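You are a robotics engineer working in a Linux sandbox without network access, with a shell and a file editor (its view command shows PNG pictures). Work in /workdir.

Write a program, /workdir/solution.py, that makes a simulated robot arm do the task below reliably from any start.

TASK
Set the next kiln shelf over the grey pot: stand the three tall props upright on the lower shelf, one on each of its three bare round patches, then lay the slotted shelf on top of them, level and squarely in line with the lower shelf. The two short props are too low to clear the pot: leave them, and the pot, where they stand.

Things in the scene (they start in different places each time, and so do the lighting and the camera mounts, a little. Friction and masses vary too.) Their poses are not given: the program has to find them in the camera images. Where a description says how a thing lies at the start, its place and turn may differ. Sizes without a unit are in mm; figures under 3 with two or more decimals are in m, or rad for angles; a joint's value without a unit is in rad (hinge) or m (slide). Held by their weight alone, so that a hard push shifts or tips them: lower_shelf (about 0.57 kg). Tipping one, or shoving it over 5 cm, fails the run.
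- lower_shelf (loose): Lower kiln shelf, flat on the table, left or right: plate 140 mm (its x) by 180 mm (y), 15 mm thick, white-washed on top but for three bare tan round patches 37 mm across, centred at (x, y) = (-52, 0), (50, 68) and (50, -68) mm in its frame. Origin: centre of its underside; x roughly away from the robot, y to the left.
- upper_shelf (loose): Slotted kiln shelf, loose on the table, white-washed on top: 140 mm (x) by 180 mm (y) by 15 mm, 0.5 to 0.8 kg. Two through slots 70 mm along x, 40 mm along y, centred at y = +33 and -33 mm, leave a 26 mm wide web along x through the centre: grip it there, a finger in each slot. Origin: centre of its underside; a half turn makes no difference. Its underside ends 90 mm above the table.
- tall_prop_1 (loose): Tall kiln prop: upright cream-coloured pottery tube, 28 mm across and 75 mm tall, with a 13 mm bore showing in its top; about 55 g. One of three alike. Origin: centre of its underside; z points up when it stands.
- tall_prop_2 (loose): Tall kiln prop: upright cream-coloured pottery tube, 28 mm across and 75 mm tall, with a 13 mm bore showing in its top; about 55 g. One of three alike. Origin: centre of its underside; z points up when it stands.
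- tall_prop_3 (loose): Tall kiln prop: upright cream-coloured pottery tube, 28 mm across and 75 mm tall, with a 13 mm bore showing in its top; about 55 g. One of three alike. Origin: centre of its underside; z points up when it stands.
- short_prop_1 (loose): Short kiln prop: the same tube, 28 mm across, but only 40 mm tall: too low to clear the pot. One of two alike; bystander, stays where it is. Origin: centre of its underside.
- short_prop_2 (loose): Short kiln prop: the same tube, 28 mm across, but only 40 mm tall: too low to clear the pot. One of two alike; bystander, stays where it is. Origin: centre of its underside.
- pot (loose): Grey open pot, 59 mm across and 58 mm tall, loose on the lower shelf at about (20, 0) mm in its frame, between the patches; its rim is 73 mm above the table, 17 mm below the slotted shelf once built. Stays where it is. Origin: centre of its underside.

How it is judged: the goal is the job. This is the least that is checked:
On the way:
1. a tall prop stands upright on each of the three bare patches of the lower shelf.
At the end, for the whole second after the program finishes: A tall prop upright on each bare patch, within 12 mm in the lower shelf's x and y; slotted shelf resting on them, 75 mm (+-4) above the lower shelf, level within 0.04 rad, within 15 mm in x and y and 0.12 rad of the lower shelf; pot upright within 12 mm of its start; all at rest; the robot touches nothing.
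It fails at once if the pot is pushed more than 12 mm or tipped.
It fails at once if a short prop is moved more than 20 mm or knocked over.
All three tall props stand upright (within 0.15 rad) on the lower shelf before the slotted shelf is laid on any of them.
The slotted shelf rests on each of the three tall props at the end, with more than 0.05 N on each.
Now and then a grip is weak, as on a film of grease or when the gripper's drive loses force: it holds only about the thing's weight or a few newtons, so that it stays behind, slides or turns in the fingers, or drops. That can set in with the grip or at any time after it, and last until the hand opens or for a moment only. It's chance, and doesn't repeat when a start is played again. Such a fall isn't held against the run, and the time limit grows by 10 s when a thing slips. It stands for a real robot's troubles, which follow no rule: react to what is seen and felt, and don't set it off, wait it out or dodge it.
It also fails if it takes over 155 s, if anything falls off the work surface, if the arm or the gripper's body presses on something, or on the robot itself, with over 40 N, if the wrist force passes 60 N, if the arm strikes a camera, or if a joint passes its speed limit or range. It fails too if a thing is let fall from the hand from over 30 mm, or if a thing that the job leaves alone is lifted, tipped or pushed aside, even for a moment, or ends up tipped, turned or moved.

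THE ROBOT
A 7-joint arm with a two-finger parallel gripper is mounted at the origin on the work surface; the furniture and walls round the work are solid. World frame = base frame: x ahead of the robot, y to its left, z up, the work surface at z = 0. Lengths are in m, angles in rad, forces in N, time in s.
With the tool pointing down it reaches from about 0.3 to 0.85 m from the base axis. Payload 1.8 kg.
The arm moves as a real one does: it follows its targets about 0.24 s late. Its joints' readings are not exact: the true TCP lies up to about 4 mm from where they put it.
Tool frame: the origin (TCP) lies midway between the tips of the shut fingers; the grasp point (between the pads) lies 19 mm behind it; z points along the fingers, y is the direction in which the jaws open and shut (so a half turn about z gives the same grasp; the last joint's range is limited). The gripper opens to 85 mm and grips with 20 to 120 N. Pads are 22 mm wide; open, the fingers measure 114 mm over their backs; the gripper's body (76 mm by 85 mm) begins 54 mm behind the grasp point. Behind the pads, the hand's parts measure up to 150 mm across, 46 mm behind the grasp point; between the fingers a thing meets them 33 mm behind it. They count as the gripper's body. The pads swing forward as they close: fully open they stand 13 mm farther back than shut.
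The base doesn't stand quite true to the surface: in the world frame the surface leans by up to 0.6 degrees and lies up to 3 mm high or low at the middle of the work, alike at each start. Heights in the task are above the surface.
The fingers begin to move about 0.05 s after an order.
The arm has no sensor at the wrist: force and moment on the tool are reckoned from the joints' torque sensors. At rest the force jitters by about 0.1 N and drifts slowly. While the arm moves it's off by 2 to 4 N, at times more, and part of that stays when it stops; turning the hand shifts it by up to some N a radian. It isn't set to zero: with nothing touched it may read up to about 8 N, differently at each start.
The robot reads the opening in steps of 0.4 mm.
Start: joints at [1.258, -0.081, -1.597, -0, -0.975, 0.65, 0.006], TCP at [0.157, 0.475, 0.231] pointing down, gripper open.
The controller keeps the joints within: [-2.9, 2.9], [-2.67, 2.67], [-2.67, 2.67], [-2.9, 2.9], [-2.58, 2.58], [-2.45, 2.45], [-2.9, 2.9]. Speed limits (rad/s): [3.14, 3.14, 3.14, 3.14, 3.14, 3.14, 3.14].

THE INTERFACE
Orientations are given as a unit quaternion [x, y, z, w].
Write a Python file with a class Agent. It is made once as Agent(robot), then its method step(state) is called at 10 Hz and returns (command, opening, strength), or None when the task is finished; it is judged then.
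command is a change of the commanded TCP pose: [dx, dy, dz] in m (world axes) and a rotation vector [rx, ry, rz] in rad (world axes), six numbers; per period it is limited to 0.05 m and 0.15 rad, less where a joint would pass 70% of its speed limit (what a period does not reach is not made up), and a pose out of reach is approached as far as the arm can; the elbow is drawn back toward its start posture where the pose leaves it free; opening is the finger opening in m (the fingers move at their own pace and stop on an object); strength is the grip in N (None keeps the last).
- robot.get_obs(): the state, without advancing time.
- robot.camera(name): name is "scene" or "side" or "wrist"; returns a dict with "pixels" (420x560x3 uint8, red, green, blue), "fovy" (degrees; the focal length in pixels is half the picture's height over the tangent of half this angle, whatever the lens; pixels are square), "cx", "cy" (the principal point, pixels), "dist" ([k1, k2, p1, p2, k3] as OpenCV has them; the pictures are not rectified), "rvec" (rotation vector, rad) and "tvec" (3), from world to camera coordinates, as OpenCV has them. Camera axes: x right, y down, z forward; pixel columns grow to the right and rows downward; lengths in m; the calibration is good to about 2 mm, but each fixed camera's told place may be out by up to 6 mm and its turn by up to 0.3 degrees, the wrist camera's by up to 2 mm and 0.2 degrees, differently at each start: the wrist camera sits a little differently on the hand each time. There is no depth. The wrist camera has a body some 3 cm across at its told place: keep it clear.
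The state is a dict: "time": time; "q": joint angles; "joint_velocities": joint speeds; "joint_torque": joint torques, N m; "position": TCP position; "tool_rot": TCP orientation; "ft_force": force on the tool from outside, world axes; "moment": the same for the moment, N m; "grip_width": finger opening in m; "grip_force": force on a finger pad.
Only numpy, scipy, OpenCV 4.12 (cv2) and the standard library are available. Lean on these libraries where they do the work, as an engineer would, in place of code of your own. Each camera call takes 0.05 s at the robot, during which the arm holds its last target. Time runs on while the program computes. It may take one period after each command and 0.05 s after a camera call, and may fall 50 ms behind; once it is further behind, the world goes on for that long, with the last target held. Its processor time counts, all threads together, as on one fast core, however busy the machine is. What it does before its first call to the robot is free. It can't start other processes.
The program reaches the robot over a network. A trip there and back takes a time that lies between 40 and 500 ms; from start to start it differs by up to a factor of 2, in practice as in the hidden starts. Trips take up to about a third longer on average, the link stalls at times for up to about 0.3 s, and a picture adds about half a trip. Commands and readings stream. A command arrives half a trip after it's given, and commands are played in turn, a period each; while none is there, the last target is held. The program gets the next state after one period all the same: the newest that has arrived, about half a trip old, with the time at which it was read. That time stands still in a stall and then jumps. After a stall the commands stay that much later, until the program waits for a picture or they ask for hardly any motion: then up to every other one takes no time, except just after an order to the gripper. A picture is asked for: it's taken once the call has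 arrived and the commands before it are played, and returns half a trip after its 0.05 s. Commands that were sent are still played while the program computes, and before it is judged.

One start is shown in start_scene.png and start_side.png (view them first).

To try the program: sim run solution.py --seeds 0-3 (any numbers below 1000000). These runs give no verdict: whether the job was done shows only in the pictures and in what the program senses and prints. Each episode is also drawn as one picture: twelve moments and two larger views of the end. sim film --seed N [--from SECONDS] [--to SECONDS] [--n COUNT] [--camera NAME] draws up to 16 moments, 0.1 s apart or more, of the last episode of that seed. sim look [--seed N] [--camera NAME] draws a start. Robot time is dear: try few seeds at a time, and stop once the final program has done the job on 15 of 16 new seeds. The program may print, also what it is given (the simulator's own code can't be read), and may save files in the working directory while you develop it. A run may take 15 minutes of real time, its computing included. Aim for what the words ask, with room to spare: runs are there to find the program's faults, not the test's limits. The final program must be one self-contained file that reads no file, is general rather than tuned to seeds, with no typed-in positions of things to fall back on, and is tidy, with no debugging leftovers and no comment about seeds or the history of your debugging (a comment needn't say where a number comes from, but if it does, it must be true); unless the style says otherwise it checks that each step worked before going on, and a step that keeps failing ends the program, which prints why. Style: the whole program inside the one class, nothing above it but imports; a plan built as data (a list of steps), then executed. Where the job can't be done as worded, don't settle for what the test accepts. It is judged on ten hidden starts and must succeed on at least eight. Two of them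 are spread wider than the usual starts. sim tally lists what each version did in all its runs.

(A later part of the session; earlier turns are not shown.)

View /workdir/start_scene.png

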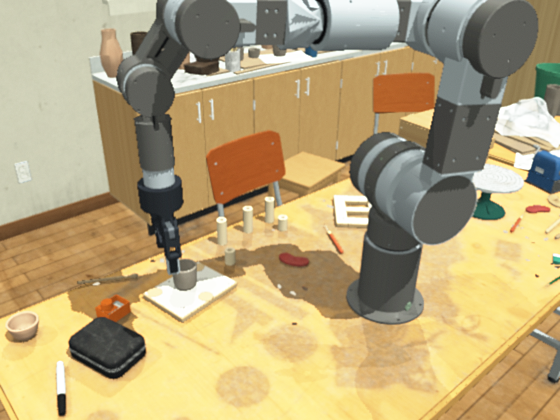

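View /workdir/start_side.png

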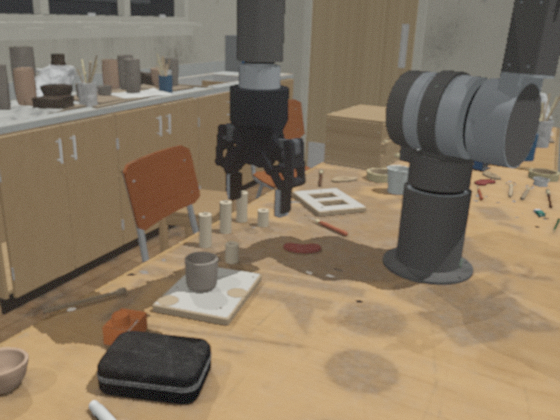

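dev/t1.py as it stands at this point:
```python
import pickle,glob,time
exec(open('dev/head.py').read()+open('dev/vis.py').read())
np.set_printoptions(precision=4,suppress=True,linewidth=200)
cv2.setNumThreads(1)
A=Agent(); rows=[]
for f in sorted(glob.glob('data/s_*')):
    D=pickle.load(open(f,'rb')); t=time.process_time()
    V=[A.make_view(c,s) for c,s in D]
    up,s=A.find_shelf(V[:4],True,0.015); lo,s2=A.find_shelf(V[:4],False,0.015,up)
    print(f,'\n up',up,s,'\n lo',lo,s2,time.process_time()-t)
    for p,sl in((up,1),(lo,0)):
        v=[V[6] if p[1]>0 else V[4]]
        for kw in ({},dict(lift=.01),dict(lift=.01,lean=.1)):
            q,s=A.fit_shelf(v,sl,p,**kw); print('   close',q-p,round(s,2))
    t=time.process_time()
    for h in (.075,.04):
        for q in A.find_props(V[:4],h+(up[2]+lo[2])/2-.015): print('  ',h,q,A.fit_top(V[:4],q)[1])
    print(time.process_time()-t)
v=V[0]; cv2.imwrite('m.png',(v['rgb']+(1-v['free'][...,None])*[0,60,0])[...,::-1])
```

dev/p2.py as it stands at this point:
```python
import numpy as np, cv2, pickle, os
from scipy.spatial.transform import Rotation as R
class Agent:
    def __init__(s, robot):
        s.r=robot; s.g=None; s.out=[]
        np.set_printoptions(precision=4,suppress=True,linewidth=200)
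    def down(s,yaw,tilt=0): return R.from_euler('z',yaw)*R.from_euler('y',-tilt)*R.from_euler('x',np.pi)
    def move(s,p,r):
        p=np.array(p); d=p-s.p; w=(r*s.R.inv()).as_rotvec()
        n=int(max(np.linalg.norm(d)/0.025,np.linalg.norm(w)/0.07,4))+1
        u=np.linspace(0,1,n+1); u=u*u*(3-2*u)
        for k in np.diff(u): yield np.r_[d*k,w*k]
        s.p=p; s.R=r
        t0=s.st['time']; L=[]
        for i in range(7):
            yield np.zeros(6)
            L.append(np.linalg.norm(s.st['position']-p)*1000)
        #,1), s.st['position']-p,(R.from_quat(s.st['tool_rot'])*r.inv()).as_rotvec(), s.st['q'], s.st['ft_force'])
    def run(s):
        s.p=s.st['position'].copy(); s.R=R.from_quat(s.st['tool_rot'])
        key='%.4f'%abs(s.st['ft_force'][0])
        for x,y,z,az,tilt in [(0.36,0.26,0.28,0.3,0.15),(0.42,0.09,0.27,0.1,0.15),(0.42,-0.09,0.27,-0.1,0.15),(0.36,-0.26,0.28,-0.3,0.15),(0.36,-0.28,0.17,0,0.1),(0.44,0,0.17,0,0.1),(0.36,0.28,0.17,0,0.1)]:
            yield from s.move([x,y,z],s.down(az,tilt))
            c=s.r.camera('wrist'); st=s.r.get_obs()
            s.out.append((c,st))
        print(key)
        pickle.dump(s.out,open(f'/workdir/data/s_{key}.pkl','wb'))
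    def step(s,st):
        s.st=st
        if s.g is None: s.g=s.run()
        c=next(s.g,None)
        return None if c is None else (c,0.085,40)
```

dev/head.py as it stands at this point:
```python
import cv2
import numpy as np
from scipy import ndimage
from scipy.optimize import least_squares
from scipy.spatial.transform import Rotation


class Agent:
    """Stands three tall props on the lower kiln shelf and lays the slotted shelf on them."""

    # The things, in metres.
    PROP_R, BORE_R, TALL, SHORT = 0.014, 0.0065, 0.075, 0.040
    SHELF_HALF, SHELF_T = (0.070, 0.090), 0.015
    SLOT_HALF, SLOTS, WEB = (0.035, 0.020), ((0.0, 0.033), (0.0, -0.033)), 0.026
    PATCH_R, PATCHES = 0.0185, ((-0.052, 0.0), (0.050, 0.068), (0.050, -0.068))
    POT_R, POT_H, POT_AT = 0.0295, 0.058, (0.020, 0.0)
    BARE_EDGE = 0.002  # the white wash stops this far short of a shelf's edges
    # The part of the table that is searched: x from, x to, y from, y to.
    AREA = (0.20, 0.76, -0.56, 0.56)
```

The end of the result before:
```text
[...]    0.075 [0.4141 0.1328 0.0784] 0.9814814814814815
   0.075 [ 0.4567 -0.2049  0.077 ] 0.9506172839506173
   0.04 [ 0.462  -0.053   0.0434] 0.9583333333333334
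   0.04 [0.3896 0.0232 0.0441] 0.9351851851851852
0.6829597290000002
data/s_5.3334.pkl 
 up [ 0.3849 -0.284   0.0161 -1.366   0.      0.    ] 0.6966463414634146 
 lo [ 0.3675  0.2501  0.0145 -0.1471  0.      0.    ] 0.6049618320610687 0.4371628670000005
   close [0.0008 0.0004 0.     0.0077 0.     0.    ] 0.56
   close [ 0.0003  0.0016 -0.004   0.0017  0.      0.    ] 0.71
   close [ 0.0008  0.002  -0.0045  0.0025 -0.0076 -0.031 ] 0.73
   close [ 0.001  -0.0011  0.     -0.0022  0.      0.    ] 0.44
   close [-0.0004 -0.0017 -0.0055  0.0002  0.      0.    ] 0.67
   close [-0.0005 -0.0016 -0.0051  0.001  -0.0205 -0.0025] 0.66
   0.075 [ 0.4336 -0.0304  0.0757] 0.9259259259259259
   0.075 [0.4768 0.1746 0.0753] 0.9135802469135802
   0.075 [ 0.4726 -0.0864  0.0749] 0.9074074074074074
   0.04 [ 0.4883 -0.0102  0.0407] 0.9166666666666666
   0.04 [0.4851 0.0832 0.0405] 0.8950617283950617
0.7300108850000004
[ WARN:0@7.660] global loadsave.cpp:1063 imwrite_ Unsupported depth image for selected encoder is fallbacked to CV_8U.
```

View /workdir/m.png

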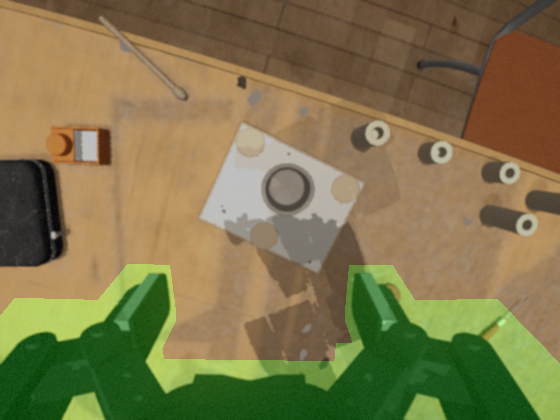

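```bash
cd /workdir; sed -i 's/BARE_EDGE = 0.002/BARE_EDGE = 0.003/' dev/head.py; python3 dev/t1.py 2>&1| grep -E "up|lo" | head -24
python3 - <<'E'
s=open('dev/p2.py').read()
a=s.index("        key='%.4f'%abs"); b=s.index("    def step")
s=s[:a]+'''        s.o=0.085
        yield from s.move([0.16,0.42,0.03],s.down(1.2))
        for o in (0.05,0.0,0.05):
            s.o=o
            for i in range(10):
                yield np.zeros(6); print(round(s.st['time'],2),round(s.st['grip_width'],4),round(s.st['grip_force'],1),end=' | ')
            print()
        f0=s.st['ft_force'].copy(); z=s.st['position'][2]
        for i in range(60):
            z-=0.001
            yield np.r_[0,0,-0.001,0,0,0]
            print(round(s.st['time'],2),round(z,4),s.st['position'],s.st['ft_force']-f0)
            if s.st['ft_force'][2]-f0[2]>6: break
        for i in range(15):
            yield np.zeros(6)
            print('h',round(s.st['time'],2),round(z,4),s.st['position'],s.st['ft_force']-f0,s.st['grip_width'])
'''+s[b:].replace("0.085","s.o")
open('dev/p3.py','w').write(s)
E
sim run dev/p3.py --seeds 0
```

```text
[ WARN:0@8.710] global loadsave.cpp:1063 imwrite_ Unsupported depth image for selected encoder is fallbacked to CV_8U.
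 up [ 0.3222  0.3031  0.0198 -1.3824  0.      0.    ] 0.9019189765458422 
 lo [ 0.3059 -0.2826  0.0184  0.3728  0.      0.    ] 0.7623318385650224 0.4718141360000001
   close [ 0.0012 -0.      0.     -0.0008  0.      0.    ] 0.82
   close [-0.0001  0.0002 -0.0031  0.0008  0.      0.    ] 0.9
   close [-0.0001  0.     -0.0034 -0.0007  0.017  -0.002 ] 0.89
   close [ 0.0002 -0.0002  0.      0.0022  0.      0.    ] 0.58
   close [-0.0011  0.0004 -0.0042  0.0002  0.      0.    ] 0.75
   close [-0.0011  0.0005 -0.0041  0.0014  0.0019 -0.0046] 0.74
 up [ 0.3076 -0.3365  0.0187 -0.2286  0.      0.    ] 0.9065606361829026 
 lo [ 0.2944  0.3157  0.0179 -0.1451  0.      0.    ] 0.7545691906005222 0.39572812699999993
   close [0.0009 0.0002 0.     0.0035 0.     0.    ] 0.8
   close [-0.0002  0.0001 -0.0035  0.0038  0.      0.    ] 0.87
   close [-0.0004 -0.0001 -0.0045  0.001   0.0188  0.0086] 0.88
   close [ 0.0001  0.0003  0.     -0.0003  0.      0.    ] 0.73
   close [-0.0008  0.0005 -0.0022  0.0003  0.      0.    ] 0.75
   close [-0.0007  0.0002 -0.0017 -0.0043 -0.0001  0.0194] 0.76
 up [ 0.3898  0.2605  0.0182 -3.1573  0.      0.    ] 0.88125 
 lo [ 0.4289 -0.2684  0.0173 -0.0258  0.      0.    ] 0.8075657894736842 0.4961249940000001
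   close [-0.0001 -0.0001  0.     -0.0008  0.      0.    ] 0.78
   close [-0.0002 -0.0001 -0.0015  0.0009  0.      0.    ] 0.78
   close [-0.0002 -0.0003 -0.0013  0.0001  0.0053 -0.0092] 0.76
   close [0.0009 0.0007 0.     0.0007 0.     0.    ] 0.54
   close [ 0.0003  0.0013 -0.0048 -0.0008  0.      0.    ] 0.72
seed 0: ran (11.37 s)
  peaks (forces smoothed over 0.04 s; joint_speed as a share of its limit): {'wrist_N': 37.36, 'joint_speed': 0.19}
  printed:
    1.63 0.0848 0.0 | 1.73 0.0845 0.0 | 1.83 0.0717 0.0 | 1.93 0.0575 0.0 | 2.02 0.0501 0.0 | 2.13 0.0501 0.0 | 2.23 0.0501 0.0 | 2.33 0.0501 0.0 | 2.43 0.0501 0.0 | 2.53 0.0501 0.0 | 
    2.63 0.0501 0.0 | 2.73 0.0493 0.0 | 2.83 0.0355 0.0 | 2.92 0.0217 0.0 | 3.03 0.0053 0.0 | 3.13 0.0 0.0 | 3.23 0.0 0.0 | 3.33 0.0 0.0 | 3.42 0.0 0.0 | 3.53 0.0 0.0 | 
    3.63 0.0 0.0 | 3.73 0.0007 0.0 | 3.83 0.0146 0.0 | 3.93 0.0295 0.0 | 4.03 0.0444 0.0 | 4.12 0.0501 0.0 | 4.23 0.0501 0.0 | 4.33 0.0501 0.0 | 4.42 0.0501 0.0 | 4.53 0.0501 0.0 | 
    4.63 0.0318 [0.1609 0.4211 0.0328] [0.0718 0.0613 0.2263]
    4.73 0.0308 [0.1609 0.4211 0.0328] [ 0.0775 -0.1593  0.1702]
    4.83 0.0298 [0.1609 0.4211 0.0327] [-0.1095 -0.0374  0.2014]
    4.93 0.0288 [0.161  0.4212 0.0325] [-0.0143  0.1152  0.04  ]
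    5.03 0.0278 [0.161  0.4212 0.0323] [-0.2187 -0.1453  0.0697]
    5.13 0.0268 [0.161  0.4213 0.032 ] [-0.3968 -0.3783  0.1939]
    5.23 0.0258 [0.1611 0.4216 0.0314] [-0.4132 -0.441   0.8057]
    5.33 0.0248 [0.1611 0.4214 0.0298] [-0.7114 -0.2904 -0.2368]
    5.43 0.0238 [0.161  0.4212 0.0283] [-0.665  -0.783   0.2328]
    5.53 0.0228 [0.161  0.4212 0.0272] [-0.6384 -1.1437  0.3491]
    5.63 0.0218 [0.161  0.4212 0.026 ] [-1.1463 -0.7016  0.2429]
    5.73 0.0208 [0.161  0.4212 0.0249] [-0.5851 -1.3395  0.7182]
    5.83 0.0198 [0.161  0.4213 0.0239] [-0.9434 -0.5616 -0.0041]
    5.92 0.0188 [0.161  0.4213 0.0229] [-0.5885 -1.0062  0.2204]
    6.03 0.0178 [0.161  0.4213 0.0218] [-0.698  -0.5991  0.1029]
    6.13 0.0168 [0.161  0.4213 0.0208] [-1.0094 -0.5823 -0.3774]
    6.22 0.0158 [0.161  0.4213 0.0199] [-0.5906 -0.9107 -0.4553]
    6.33 0.0148 [0.161  0.4213 0.0188] [-0.3933 -0.313  -0.3894]
    6.43 0.0138 [0.161  0.4213 0.0178] [-0.4877 -0.5212  0.0898]
    6.53 0.0128 [0.161  0.4213 0.0169] [-0.6798 -0.6087  0.008 ]
    6.63 0.0118 [0.161  0.4213 0.0158] [-0.9688 -0.2208  0.4028]
    6.72 0.0108 [0.161  0.4213 0.0149] [-0.5905  0.1247  0.1987]
    6.83 0.0098 [0.161  0.4213 0.0138] [-1.631   0.2365 -0.0888]
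    6.92 0.0088 [0.161  0.4213 0.0129] [-1.5656  0.712   0.2433]
    7.03 0.0078 [0.161  0.4213 0.0118] [-1.6905 -0.1616 -0.2263]
    7.13 0.0068 [0.161  0.4213 0.0108] [-2.1869  0.5339  0.3305]
    7.23 0.0058 [0.161  0.4213 0.0098] [-1.5602  0.8392  0.198 ]
    7.33 0.0048 [0.161  0.4213 0.0089] [-1.4098  0.1137 -0.0218]
    7.43 0.0038 [0.161  0.4213 0.0078] [-1.2582 -0.4118 -0.1055]
    7.53 0.0028 [0.161  0.4213 0.0068] [-0.6465 -0.0047 -0.0277]
    7.63 0.0018 [0.161  0.4213 0.0058] [-0.519   0.2977 -0.1338]
    7.73 0.0008 [0.161  0.4213 0.0048] [-0.2415  0.6705 -0.4202]
    7.83 -0.0002 [0.161  0.4213 0.0039] [-0.2554  0.4505 -0.3423]
    7.93 -0.0012 [0.161  0.4213 0.0028] [ 0.3728  0.5779 -0.3865]
    8.03 -0.0022 [0.161  0.4213 0.0018] [-0.09   0.265  0.13 ]
    8.13 -0.0032 [0.161  0.4213 0.0008] [0.2169 0.4993 0.025 ]
    8.23 -0.0042 [ 0.161   0.4213 -0.0002] [-0.2435  0.1277  0.6984]
    8.33 -0.0052 [ 0.161   0.4213 -0.0007] [-1.1267 -1.1793  2.986 ]
    8.43 -0.0062 [ 0.161   0.4213 -0.0009] [-1.5123 -2.4294 13.0196]
    h 8.53 -0.0062 [ 0.161   0.4214 -0.0009] [-1.9921 -3.7405 17.9924] 0.050055
    h 8.63 -0.0062 [ 0.161   0.4214 -0.001 ] [-2.5262 -5.4843 26.3724] 0.050055
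    h 8.73 -0.0062 [ 0.161   0.4214 -0.001 ] [-2.875  -6.6238 32.0528] 0.050055
    h 8.83 -0.0062 [ 0.161   0.4214 -0.001 ] [-3.2897 -7.2649 35.2101] 0.050055
    h 8.93 -0.0062 [ 0.161   0.4214 -0.001 ] [-3.3637 -7.5105 36.3954] 0.050055
    h 9.03 -0.0062 [ 0.161   0.4214 -0.001 ] [-3.4117 -7.6992 37.0205] 0.050055
    h 9.13 -0.0062 [ 0.161   0.4214 -0.001 ] [-3.5712 -7.709  37.2371] 0.050055
    h 9.23 -0.0062 [ 0.161   0.4214 -0.001 ] [-3.6009 -7.8085 37.3304] 0.050055
    h 9.33 -0.0062 [ 0.161   0.4214 -0.001 ] [-3.5443 -7.727  37.4036] 0.050055
    h 9.43 -0.0062 [ 0.161   0.4214 -0.001 ] [-3.5614 -7.815  37.4703] 0.050055
    h 9.53 -0.0062 [ 0.161   0.4214 -0.001 ] [-3.4276 -7.9216 37.2664] 0.050055
    h 9.62 -0.0062 [ 0.161   0.4214 -0.001 ] [-3.4848 -7.7446 37.5853] 0.050055
    h 9.73 -0.0062 [ 0.161   0.4214 -0.001 ] [-3.6029 -7.7792 37.3759] 0.050055
    h 9.83 -0.0062 [ 0.161   0.4214 -0.001 ] [-3.6155 -7.9965 37.5277] 0.050055
    h 9.93 -0.0062 [ 0.161   0.4214 -0.001 ] [-3.6911 -7.8345 37.34  ] 0.050055
seed 0 drawn, picture: /workdir/pics/film_12_0.png
1 run
```

```bash
cd /workdir; cat >> dev/head.py <<'E'
    # Hand poses (x, y, z, yaw) from which the wrist camera covers that part.
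    SURVEY = ((0.33, 0.27, 0.28, 0.3), (0.38, 0.09, 0.28, 0.1), (0.38, -0.09, 0.28, -0.1), (0.33, -0.27, 0.28, -0.3))

    WIDE, PROP_OPENING, WEB_OPENING = 0.085, 0.054, 0.048
    PROP_GRIP, SHELF_GRIP = 45.0, 110.0
    PROP_DEPTH = 0.042  # how far the finger tips reach down a prop
    CLEAR = 0.135  # height at which the empty hand passes over everything
    FREE, LADEN, CAREFUL = (0.45, 1.6), (0.25, 0.8), (0.12, 0.6)  # top speed and acceleration
    TRIES = 3

    def __init__(self, robot):
        cv2.setNumThreads(1)
        self.robot = robot
        self.state = self.aim = self.aim_turn = None  # the last reading; the commanded TCP pose
        self.opening, self.strength, self.held = self.WIDE, self.PROP_GRIP, None
        self.lower = self.upper = None  # shelf poses: centre of the top, yaw, pitch, roll
        self.tall, self.short, self.fallen = [], [], []  # centres of the upright props' tops; fallen props
        self.table, self.first_views = 0.0, None
        self.plan = [
            ("survey the table", self.survey, ()),
            ("measure the lower shelf", self.measure_lower, ()),
            ("set a prop on the far left patch", self.set_prop, (1,)),
            ("set a prop on the far right patch", self.set_prop, (2,)),
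            ("set a prop on the near patch", self.set_prop, (0,)),
            ("check the props", self.check_props, ()),
            ("lay the slotted shelf", self.lay_shelf, ()),
            ("check the slotted shelf", self.check_shelf, ()),
        ]
        self.commands = self.execute()

    def step(self, state):
        self.state = state
        command = next(self.commands, None)
        return None if command is None else (command, self.opening, self.strength)

    def execute(self):
        """Runs the plan. After a failure it starts over from the survey, and what is in place is left so."""
        self.take_pose_as_aim()
        failures, index = [0] * len(self.plan), 0
        while index < len(self.plan):
            name, action, arguments = self.plan[index]
            try:
                yield from action(*arguments)
                index += 1
            except RuntimeError as trouble:
                failures[index] += 1
                print(f"{self.state['time']:.1f} s: could not {name}: {trouble}")
                if failures[index] == self.TRIES:
                    print(f"Giving up: that step has failed {self.TRIES} times.")
                    return
                index = 0
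        print(f"{self.state['time']:.1f} s: the slotted shelf is set.")

    @staticmethod
    def require(condition, trouble):
        if not condition:
            raise RuntimeError(trouble)
E
cat > dev/steps.py <<'E'

    # ------------------------------------------------------------------ the steps

    def survey(self):
        """Finds both shelves and all props."""
        yield from self.free_hand()
        views = [None] * len(self.SURVEY)
        for index in range(len(views))[::1 if self.aim[1] > 0 else -1]:
            *place, yaw = self.SURVEY[index]
            views[index] = yield from self.look(place, self.down(yaw, 0.15))
        self.first_views = self.first_views or views
        upper, share = self.find_shelf(views, True, self.table + self.SHELF_T)
        if share < 0.55 and self.lower is not None:
            upper, share = self.find_shelf(views, True, self.lower[2] + self.TALL + self.SHELF_T)
        self.require(share >= 0.55, "the slotted shelf is not to be seen lying flat")
        self.upper = upper
        if self.stacked():
            return
        lower, share = self.find_shelf(views, False, self.table + self.SHELF_T, apart_from=upper)
        self.require(share >= 0.4, "the lower shelf is not to be seen")
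        self.lower = lower
        self.table = (lower[2] + upper[2]) / 2 - self.SHELF_T
        self.short = self.find_props(views, self.table + self.SHORT)
        self.tall = self.find_props(views, self.table + self.TALL)
        if self.short or self.tall:
            self.table = np.mean([top[2] - self.SHORT for top in self.short] + [top[2] - self.TALL for top in self.tall])
        self.lower[2] = self.upper[2] = self.table + self.SHELF_T
        if len(self.tall) < 3:
            self.tall += self.find_props(views, self.lower[2] + self.TALL)
        self.require(len(self.tall) == 3, f"{len(self.tall)} tall props are to be seen")

    def measure_lower(self):
        """Takes a closer look at the lower shelf."""
        if self.stacked():
            return
        view = yield from self.look_down_on(self.lower, self.lower[3], 0.15)
        lower, share = self.fit_shelf([view], False, self.lower)
        self.require(share >= 0.35, "its outline doesn't match")
        self.lower = lower

    def set_prop(self, patch):
        """Brings the nearest spare tall prop to a patch."""
        if self.stacked() or any(self.on_patch(top, patch) for top in self.tall):
            return
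        goal = self.on_lower(self.PATCHES[patch])
        spare = [top for top in self.tall if not any(self.on_patch(top, other) for other in range(3))]
        top = min(spare, key=lambda top: np.linalg.norm(top - goal))
        self.tall = [other for other in self.tall if other is not top]
        seat = goal + self.up(self.TALL - self.PROP_DEPTH)
        set_yaw = self.roomiest_yaw(seat, self.lower[3])
        turn = self.down(self.roomiest_yaw(top - self.up(self.PROP_DEPTH), set_yaw))

        self.opening = self.PROP_OPENING
        top = yield from self.sight_top(top, turn)
        grasp = top - self.up(self.PROP_DEPTH)
        yield from self.move([top + self.up(0.012), grasp], pace=self.CAREFUL)
        yield from self.settle()
        yield from self.grip(2 * self.PROP_R, self.PROP_GRIP)

        route, room = self.route(grasp, seat, lambda points: self.room_around(points) - self.PROP_R)
        height = seat[2] + (0.05 if room > 0.015 else self.TALL + 0.02)
        yield from self.move([np.r_[grasp[:2], height]], pace=self.LADEN)
        yield from self.move(np.c_[route, np.full(len(route), height)], self.down(set_yaw), self.LADEN)
        slid = yield from self.prop_slide()
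        yield from self.move([seat + self.up(slid + 0.005)], pace=self.CAREFUL)
        self.require((yield from self.touch_down(slid + 0.012)), "the prop didn't meet the shelf")
        yield from self.release(self.PROP_OPENING)
        top = yield from self.sight_top(goal + self.up(self.TALL), self.aim_turn)
        self.tall.append(top)
        self.require(self.on_patch(top, patch), "the prop stands off its patch")

    def check_props(self):
        """Sees that a prop stands on each patch, with shelf and props in the same picture."""
        if self.stacked():
            return
        view = yield from self.look_down_on(self.lower, self.lower[3], 0.17)
        lower, share = self.fit_shelf([view], False, self.lower)
        self.require(share >= 0.3, "the lower shelf has moved")
        self.lower = lower
        for patch, centre in enumerate(self.PATCHES):
            top = self.top_near(view, self.on_lower(centre) + self.up(self.TALL))
            self.require(self.on_patch(top, patch), "a prop stands off its patch")

    def lay_shelf(self):
        """Grips the slotted shelf by its web and lays it on the props."""
        if self.stacked() and self.in_line():
            return
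        bearing = np.arctan2(self.upper[1], self.upper[0])
        yaw = self.nearest_half_turn(self.upper[3], (bearing + self.lower[3]) / 2)
        view = yield from self.look_down_on(self.upper, yaw, 0.11)
        upper, share = self.fit_shelf([view], True, self.upper)
        self.require(share >= 0.45, "its outline doesn't match")
        turn = self.down(self.nearest_half_turn(upper[3], yaw))

        self.opening = self.WEB_OPENING
        yield from self.move([upper[:3] + self.up(0.02)], turn)
        yield from self.settle(0.004)
        yield from self.move([upper[:3] - self.up(0.011)], pace=self.CAREFUL)
        if not self.stacked():
            # Feeling for the table gives the deepest grip that leaves the pads room to swing forward.
            yield from self.touch_down(0.014)
            yield from self.move([self.aim + self.up(self.pad_setback(self.WEB_OPENING) + 0.001)])
        yield from self.settle()
        yield from self.grip(self.WEB, self.SHELF_GRIP)
        depth = upper[2] - self.state["position"][2]

        seat = self.lower[:3] + self.up(self.TALL + self.SHELF_T - depth)
        turn = self.down(self.lower[3])
        height = seat[2] + 0.022
        route, _ = self.route(self.aim, seat, self.room_for_shelf)
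        yield from self.move([np.r_[self.aim[:2], height]], pace=self.LADEN)
        yield from self.move(np.c_[route, np.full(len(route), height)], turn, self.LADEN)
        view = yield from self.look(self.aim, turn)
        expected = np.r_[self.state["position"] + self.up(depth), self.lower[3], 0, 0]
        hanging, share = self.fit_shelf([view], True, expected, lift=0.01, lean=0.1, reaches=(0.008, 0.004, 0.002))
        self.require(share >= 0.4, "it has shifted in the fingers")
        shift = hanging[:3] - expected[:3]
        droop = max(0.0, -shift[2]) + self.SHELF_HALF[0] * abs(hanging[4])
        yield from self.move([seat + np.r_[-shift[:2], min(droop + 0.005, 0.022)]], pace=self.CAREFUL)
        self.require((yield from self.touch_down(droop + 0.012, force=6.0)), "it didn't meet the props")
        yield from self.release(self.WEB_OPENING)
        self.upper = np.r_[seat + self.up(depth), self.lower[3], 0, 0]

    def check_shelf(self):
        """Sees from two sides that the slotted shelf lies level, at its height and in line."""
        views = []
        for side in (-0.07, 0.07):
            above = self.on_lower((0.0, side)) + self.up(self.TALL + self.SHELF_T)
            views.append((yield from self.look_down_on(above, self.lower[3], 0.13)))
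        self.upper, share = self.fit_shelf(views, True, self.upper, lift=0.01, lean=0.1)
        self.require(share >= 0.5, "it isn't where it was laid")
        self.require(abs(self.upper[2] - self.lower[2] - self.TALL - self.SHELF_T) < 0.005, "it lies at the wrong height")
        self.require(np.hypot(*self.upper[4:]) < 0.04, "it isn't level")
        self.require(self.in_line(), "it is out of line")

    # ------------------------------------------------------------------ parts of steps

    def free_hand(self):
        """Sets down whatever is still held, and raises the open hand."""
        if self.held is not None:
            self.held = None
            yield from self.touch_down(self.aim[2] - self.table, stride=0.0015)
            yield from self.release(self.WEB_OPENING)
        if self.aim[2] < self.CLEAR:
            yield from self.move([np.r_[self.aim[:2], self.CLEAR]], pace=self.LADEN)
        self.opening = self.WIDE

    def sight_top(self, top, turn):
        """Looks at a standing prop from just above and returns where its top is."""
        view = yield from self.look(np.r_[top[:2], self.CLEAR], turn)
        return self.top_near(view, top)

    def prop_slide(self):
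        """How far the held prop has slid down between the pads."""
        view = yield from self.look(self.aim, self.aim_turn)
        gripped = self.state["position"] + self.up(self.PROP_DEPTH)
        for slide in np.arange(0.0, self.PROP_DEPTH, 0.005):
            top, share = self.fit_top([view], gripped - self.up(slide), lift=0.005, reaches=(0.004, 0.002, 0.0015))
            if share > 0.7:
                return max(0.0, gripped[2] - top[2])
        return self.PROP_DEPTH

    # ------------------------------------------------------------------ the layout

    @staticmethod
    def up(height):
        return np.array([0.0, 0.0, height])

    @staticmethod
    def down(yaw, tilt=0.0):
        """The hand pointing down with its camera toward yaw, its tips then swung that way by tilt."""
        return Rotation.from_euler("ZYX", [yaw, -tilt, np.pi])

    @staticmethod
    def nearest_half_turn(yaw, near):
        return yaw + np.pi * np.round((near - yaw) / np.pi)

    def on_lower(self, point):
        """A point of the lower shelf's top, in the world."""
        return self.lower[:3] + Rotation.from_euler("z", self.lower[3]).apply(np.r_[point, 0.0])

    def on_patch(self, top, patch):
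        return np.linalg.norm((top - self.on_lower(self.PATCHES[patch]))[:2]) < 0.008

    def stacked(self):
        return self.upper[2] > self.table + self.TALL

    def in_line(self):
        skew = self.nearest_half_turn(self.upper[3], self.lower[3]) - self.lower[3]
        return np.linalg.norm(self.upper[:2] - self.lower[:2]) < 0.008 and abs(skew) < 0.05

    def uprights(self):
        """(centre of the top, radius) of the standing props and the pot."""
        pot = self.on_lower(self.POT_AT) + self.up(self.POT_H)
        return [(top, self.PROP_R) for top in self.tall + self.short] + [(pot, self.POT_R)]

    def room_around(self, points):
        """Level distance from points to the nearest standing thing."""
        return np.min([np.linalg.norm(points[..., :2] - top[:2], axis=-1) - radius for top, radius in self.uprights()], 0)

    def room_for_shelf(self, points):
        """Level distance from the carried shelf, centred on each of the points, to the nearest short prop."""
        return np.min([self.shelf_distance(np.r_[top, self.lower[3]], points) for top in self.short]
                      + [np.ones(points.shape[:-1])], 0)

    def hand_room(self, place, turn, opening):
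        """Least distance from the hand, modelled as balls, to the standing things."""
        balls = [(0, side * (opening / 2 + out), -back, radius) for side in (-1, 1) for out, back, radius in
                 ((0.006, 0.010, 0.013), (0.007, 0.026, 0.013), (0.012, 0.044, 0.016), (0.018, 0.066, 0.021))]
        balls = np.array(balls + [(0, 0, -0.11, 0.048), (0, 0, -0.16, 0.048), (0.084, 0.008, -0.143, 0.025)])
        centres = turn.apply(balls[:, :3]) + place
        return min((np.hypot(np.maximum(np.linalg.norm(centres[:, :2] - top[:2], axis=1) - radius, 0),
                             np.maximum(centres[:, 2] - top[2], 0)) - balls[:, 3]).min()
                   for top, radius in self.uprights())

    def roomiest_yaw(self, place, near):
        """The yaw that leaves the open fingers ample room round a prop, with little turning."""
        yaws = np.arctan2(place[1], place[0]) + np.radians(np.arange(-110, 111, 5))
        return max(yaws, key=lambda yaw: min(self.hand_room(place, self.down(yaw), self.PROP_OPENING), 0.022)
                   - 0.002 * abs(yaw - near))

    def route(self, start, goal, room_at):
        """A level path that keeps a load from passing over other things, and the least room along it."""
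        grid = self.plane(self.AREA, 0.0, 0.01)[..., :2]
        cramped = (np.maximum(0.05 - room_at(grid), 0) + 4 * np.maximum(0.32 - np.linalg.norm(grid, axis=-1), 0)
                   + np.maximum(grid[..., 0] - max(start[0], goal[0]), 0))
        cost, points = (1 + (cramped / 0.015) ** 2).ravel(), grid.reshape(-1, 2)
        tree = cKDTree(points)
        a, b = tree.query_pairs(0.023, output_type="ndarray").T
        links = coo_matrix(((cost[a] + cost[b]) * np.linalg.norm(points[a] - points[b], axis=1), (a, b)), (len(cost),) * 2)
        first, last = tree.query([start[:2], goal[:2]])[1]
        onward = dijkstra(links, directed=False, indices=last, return_predecessors=True)[1]
        nodes = [first]
        while nodes[-1] != last:
            nodes.append(onward[nodes[-1]])
        path = np.vstack([start[:2], ndimage.gaussian_filter1d(points[nodes], 1.0, axis=0, mode="nearest")[1:-1], goal[:2]])
        return path, room_at(path).min()

    # ------------------------------------------------------------------ moving

    def take_pose_as_aim(self):
        self.aim, self.aim_turn = np.array(self.state["position"]), Rotation.from_quat(self.state["tool_rot"])

    def send(self, place=None, turn=None):
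        """One control period toward a pose, or at rest; notices when the load is lost."""
        place, turn = self.aim if place is None else place, self.aim_turn if turn is None else turn
        command = np.r_[place - self.aim, (turn * self.aim_turn.inv()).as_rotvec()]
        self.aim, self.aim_turn = place, turn
        yield command
        if self.held is not None and self.state["grip_width"] < self.held - 0.007:
            self.held = None
            raise RuntimeError("it slipped out of the fingers")

    def move(self, path, turn=None, pace=FREE):
        """Goes smoothly through the points of a path; stops at a bump."""
        path = np.vstack([self.aim, path])
        along = np.r_[0, np.cumsum(np.linalg.norm(np.diff(path, axis=0), axis=1) + 1e-9)]
        start, force = self.aim_turn, np.linalg.norm(self.state["ft_force"])
        swing = np.zeros(3) if turn is None else (turn * start.inv()).as_rotvec()
        seconds = max(1.5 * along[-1] / pace[0], np.sqrt(6 * along[-1] / pace[1]), 1.15 * np.linalg.norm(swing))
        for phase in np.linspace(0, 1, int(np.ceil(10 * seconds)) + 1)[1:]:
            share = phase * phase * (3 - 2 * phase)
            place = np.array([np.interp(share * along[-1], along, axis) for axis in path.T])
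            yield from self.send(place, Rotation.from_rotvec(share * swing) * start)
            if np.linalg.norm(self.state["ft_force"]) > force + 20:
                yield from self.send(self.state["position"] + self.up(0.003))
                raise RuntimeError("the hand bumped into something")

    def settle(self, tolerance=0.0015):
        """Waits for the arm to arrive, and makes up what it has been left short."""
        for _ in range(3):
            since = self.state["time"]
            while True:
                yield from self.send()
                waited, speed = self.state["time"] - since, np.abs(self.state["joint_velocities"]).max()
                if waited > 0.3 and speed < 0.04 and np.linalg.norm(self.state["position"] - self.aim) < tolerance:
                    return
                if waited > 3.0 or (waited > 1.2 and speed < 0.01):
                    break
            place, turn = self.aim, self.aim_turn
            self.take_pose_as_aim()
            yield from self.move([place], turn, self.CAREFUL)
        raise RuntimeError("the arm can't reach its pose")

    def touch_down(self, travel, force=2.5, stride=0.0007):
        """Creeps down until something pushes back, and says whether it did."""
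        yield from self.settle(0.002)
        floor, readings = self.aim[2] - travel - 0.004, [self.state["ft_force"][2]]
        while self.aim[2] > floor:
            yield from self.send(self.aim - self.up(stride))
            readings.append(self.state["ft_force"][2])
            if readings[-1] - np.median(readings[-15:-4] or readings[:1]) > force:
                # The aim runs ahead of the arm: take it back to where the arm was stopped.
                yield from self.send(np.r_[self.aim[:2], self.state["position"][2]])
                return True
        return False

    def fingers_still(self):
        """Waits until the fingers have moved and come to rest."""
        since, widths = self.state["time"], {self.state["time"]: self.state["grip_width"]}
        while self.state["time"] - since < 1.5:
            yield from self.send()
            widths[self.state["time"]] = self.state["grip_width"]
            history = list(widths.values())
            if abs(history[-1] - history[0]) > 0.003 and np.ptp(history[-3:]) < 0.001:
                return

    def grip(self, width, strength):
        """Closes on a thing of this width."""
        opening, self.opening, self.strength = self.opening, 0.0, strength
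        yield from self.fingers_still()
        found = self.state["grip_width"]
        if abs(found - width) > 0.004:
            yield from self.release(opening)
            raise RuntimeError(f"the fingers closed to {1000 * found:.0f} mm, not {1000 * width:.0f} mm")
        self.held = width

    def release(self, opening):
        """Opens and draws the hand back along the fingers, then up."""
        self.held, self.opening = None, opening
        yield from self.fingers_still()
        back = self.aim - 0.04 * self.aim_turn.apply(self.up(1.0))
        yield from self.move([back, np.r_[back[:2], max(back[2], self.CLEAR)]], pace=self.LADEN)

    def look(self, place, turn):
        """Goes to a pose and takes a wrist picture."""
        yield from self.move([place], turn)
        yield from self.settle(0.0025)
        shot = self.robot.camera("wrist")
        self.state = self.robot.get_obs()
        return self.make_view(shot, self.state)

    def look_down_on(self, point, yaw, height):
        """A picture with the point well clear of the fingers."""
        self.opening = self.WIDE
        ahead = np.array([np.cos(yaw), np.sin(yaw), 0.0])
        return (yield from self.look(point[:3] - 0.045 * ahead + self.up(height), self.down(yaw)))
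E
cat >> dev/vis.py <<'E'

    def top_near(self, view, expected):
        """The top of the upright prop that should be near this point."""
        area = np.repeat(expected[:2], 2) + [-0.045, 0.045, -0.045, 0.045]
        for candidate in [*self.find_tops(view, area, expected[2]), expected]:
            top, share = self.fit_top([view], candidate)
            if share > 0.65 and np.linalg.norm(top - expected) < 0.025:
                return top
        raise RuntimeError("no prop stands where one should")
E
sed -i 's/^from scipy.spatial.transform/from scipy.sparse import coo_matrix\nfrom scipy.sparse.csgraph import dijkstra\nfrom scipy.spatial import cKDTree\n&/' dev/head.py
cat > dev/dbg.py <<'E'

import pickle, os
Base=Agent
np.set_printoptions(precision=4,suppress=True,linewidth=200)
class Agent(Base):
    key=None
    def step(s,st):
        if s.key is None:
            s.key='%.4f'%abs(st['ft_force'][0]); print('key',s.key); s.shots=[]; s.log=[]
        r=Base.step(s,st)
        s.log.append((st,s.aim,s.held,s.opening))
        if r is None or len(s.log)%300==0: pickle.dump((s.shots,s.log),open(f'/workdir/data/r_{s.key}.pkl','wb'))
        return s.tamper(r)
    def tamper(s,r): return r
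    def P(s,*a): print('%.1f'%s.state['time'],*a)
    def make_view(s,shot,st):
        s.shots.append((shot,st)); return Base.make_view(s,shot,st)
    def fit_shelf(s,v,sl,g,**k):
        r=Base.fit_shelf(s,v,sl,g,**k); s.P('#%d shelf'%(len(s.shots)-1),sl,r[0],'d',(r[0]-g)[:4],round(r[1],2)); return r
    def top_near(s,v,e):
        r=Base.top_near(s,v,e); s.P('top',r,'d',(r-e)[:2],round(s.fit_top([v],r)[1],2)); return r
    def prop_slide(s):
        r=yield from Base.prop_slide(s); s.P('slide %.4f'%r, 'gf %.1f'%s.state['grip_force']); return r
    def touch_down(s,*a,**k):
        z=s.aim[2]; r=yield from Base.touch_down(s,*a,**k); s.P('touch',r,'after %.4f at %.4f'%(z-s.aim[2],s.aim[2])); return r
E
cat > dev/build.sh <<'E'
cd /workdir; cat dev/head.py dev/steps.py dev/vis.py > solution.py; cat solution.py dev/dbg.py > dev/run.py
E
sh dev/build.sh; sim run dev/run.py --seeds 0-1
```

```text
seed 0: ran (93.77 s, 4.62 s of it while the program computed)
  peaks (forces smoothed over 0.04 s; joint_speed as a share of its limit): {'wrist_N': 20.85, 'joint_speed': 0.55}
  printed:
    key 2.4508
    8.6 #3 shelf True [ 0.3132 -0.2956  0.0196 -2.361   0.      0.    ] d [ 0.0012  0.0004  0.0046 -0.0048] 0.9
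    8.6 #3 shelf False [ 0.2968  0.3531  0.0203 -0.185   0.      0.    ] d [ 0.0008 -0.0029  0.0053 -0.0104] 0.72
    12.7 #4 shelf False [ 0.2978  0.3532  0.0185 -0.1887  0.      0.    ] d [ 0.001   0.0002  0.     -0.0038] 0.51
    14.9 top [0.4114 0.2055 0.0789] d [0.0013 0.0008] 0.87
    20.3 slide 0.0420 gf 44.2
    28.2 touch True after 0.0458 at 0.0527
    30.7 top [0.3607 0.4101 0.0935] d [ 0.0011 -0.0005] 0.74
    33.2 top [0.4141 0.1314 0.0785] d [ 0.0001 -0.0015] 0.78
    38.3 slide 0.0420 gf 44.2
    46.2 touch True after 0.0464 at 0.0522
    48.6 top [0.3339 0.2775 0.0935] d [-0.0002  0.0005] 0.8
    51.2 top [ 0.4579 -0.2057  0.0772] d [ 0.0013 -0.0011] 0.7
    58.9 slide 0.0420 gf 44.2
    66.9 touch True after 0.0467 at 0.0519
    69.3 s: could not set a prop on the near patch: no prop stands where one should
    76.5 #17 shelf True [ 0.3133 -0.2957  0.0196 -2.3606  0.      0.    ] d [ 0.0013  0.0003  0.0011 -0.0044] 0.92
    76.5 #17 shelf False [ 0.2967  0.3534  0.0201 -0.1854  0.      0.    ] d [ 0.0007  0.0014  0.0016 -0.0109] 0.64
    76.5 s: could not survey the table: 1 tall props are to be seen
    83.8 #21 shelf True [ 0.3133 -0.2958  0.0195 -2.3611  0.      0.    ] d [ 0.0013  0.0002  0.0005 -0.0049] 0.89
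    83.8 #21 shelf False [ 0.2966  0.3533  0.02   -0.187   0.      0.    ] d [ 0.0006  0.0013  0.0009 -0.0124] 0.63
    83.8 s: could not survey the table: 1 tall props are to be seen
    91.1 #25 shelf True [ 0.3132 -0.2957  0.0196 -2.3603  0.      0.    ] d [ 0.0012  0.0003  0.0006 -0.0041] 0.92
    91.1 #25 shelf False [ 0.2966  0.3534  0.0199 -0.184   0.      0.    ] d [ 0.0006  0.0014  0.0009 -0.0095] 0.64
    91.1 s: could not survey the table: 1 tall props are to be seen
    Giving up: that step has failed 3 times.
seed 1: ran (90.18 s, 2.71 s of it while the program computed)
  peaks (forces smoothed over 0.04 s; joint_speed as a share of its limit): {'wrist_N': 14.74, 'joint_speed': 0.48}
  printed:
    key 0.1587
    8.4 #3 shelf True [ 0.3223  0.303   0.0203 -1.3834  0.      0.    ] d [-0.0017 -0.001   0.0053  0.0128] 0.91
    8.4 #3 shelf False [ 0.306  -0.2826  0.0186  0.3734  0.      0.    ] d [-0.002   0.0014  0.0036  0.0244] 0.73
    11.2 #4 shelf False [ 0.3058 -0.2818  0.018   0.3728  0.      0.    ] d [-0.0003  0.0008  0.     -0.0006] 0.39
    13.0 top [ 0.3863 -0.1766  0.0777] d [-0.0013  0.001 ] 0.85
    17.6 slide 0.0037 gf 44.2
    20.4 touch True after 0.0087 at 0.0511
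    22.5 top [ 0.3278 -0.2002  0.093 ] d [0.0003 0.0001] 0.74
    24.9 top [ 0.4734 -0.1105  0.0773] d [ 0.0014 -0.0007] 0.87
    30.4 slide 0.0038 gf 44.2
    33.4 touch True after 0.0092 at 0.0506
    35.5 s: could not set a prop on the far right patch: no prop stands where one should
    42.2 #14 shelf True [ 0.3223  0.303   0.0203 -1.3838  0.      0.    ] d [-0.0017 -0.001   0.0023  0.0124] 0.92
    42.2 #14 shelf False [ 0.306  -0.2828  0.0186  0.3706  0.      0.    ] d [-0.002   0.0012  0.0006  0.0215] 0.66
    46.4 #15 shelf False [ 0.3057 -0.282   0.0182  0.3765  0.      0.    ] d [-0.0003  0.0008  0.      0.0059] 0.39
    48.8 top [0.4352 0.1214 0.0778] d [0.0007 0.0005] 0.94
    55.9 slide 0.0420 gf 44.2
    64.2 touch True after 0.0472 at 0.0510
    66.3 top [ 0.2578 -0.3015  0.0932] d [ 0.0005 -0.0004] 0.78
    67.5 #19 shelf False [ 0.3057 -0.2819  0.0182  0.3759  0.      0.    ] d [ 0.      0.0002  0.     -0.0005] 0.34
    67.5 top [ 0.2574 -0.3015  0.0932] d [ 0.0001 -0.0005] 0.93
    67.5 top [ 0.3283 -0.2011  0.0932] d [ 0.001  -0.0008] 0.96
    67.5 top [ 0.3763 -0.3252  0.0932] d [-0.0009  0.0015] 0.74
    70.4 #20 shelf True [ 0.3213  0.3026  0.0182 -1.3807  0.      0.    ] d [-0.0011 -0.0003  0.      0.0032] 0.7
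    74.3 touch True after 0.0083 at -0.0011
    81.6 #21 shelf True [ 0.3048 -0.2812  0.1276  0.3752  0.0006  0.023 ] d [-0.001   0.0003 -0.0026 -0.0007] 0.79
    84.3 touch True after 0.0087 at 0.0925
    88.7 #23 shelf True [ 0.3066 -0.2812  0.1053  0.3754  0.0199  0.0035] d [ 0.0009  0.0006 -0.0029 -0.0006] 0.79
    88.7 s: the slotted shelf is set.
seed 0 drawn, picture: /workdir/pics/film_14_0.png
seed 1 drawn, picture: /workdir/pics/film_14_1.png
2 run
```

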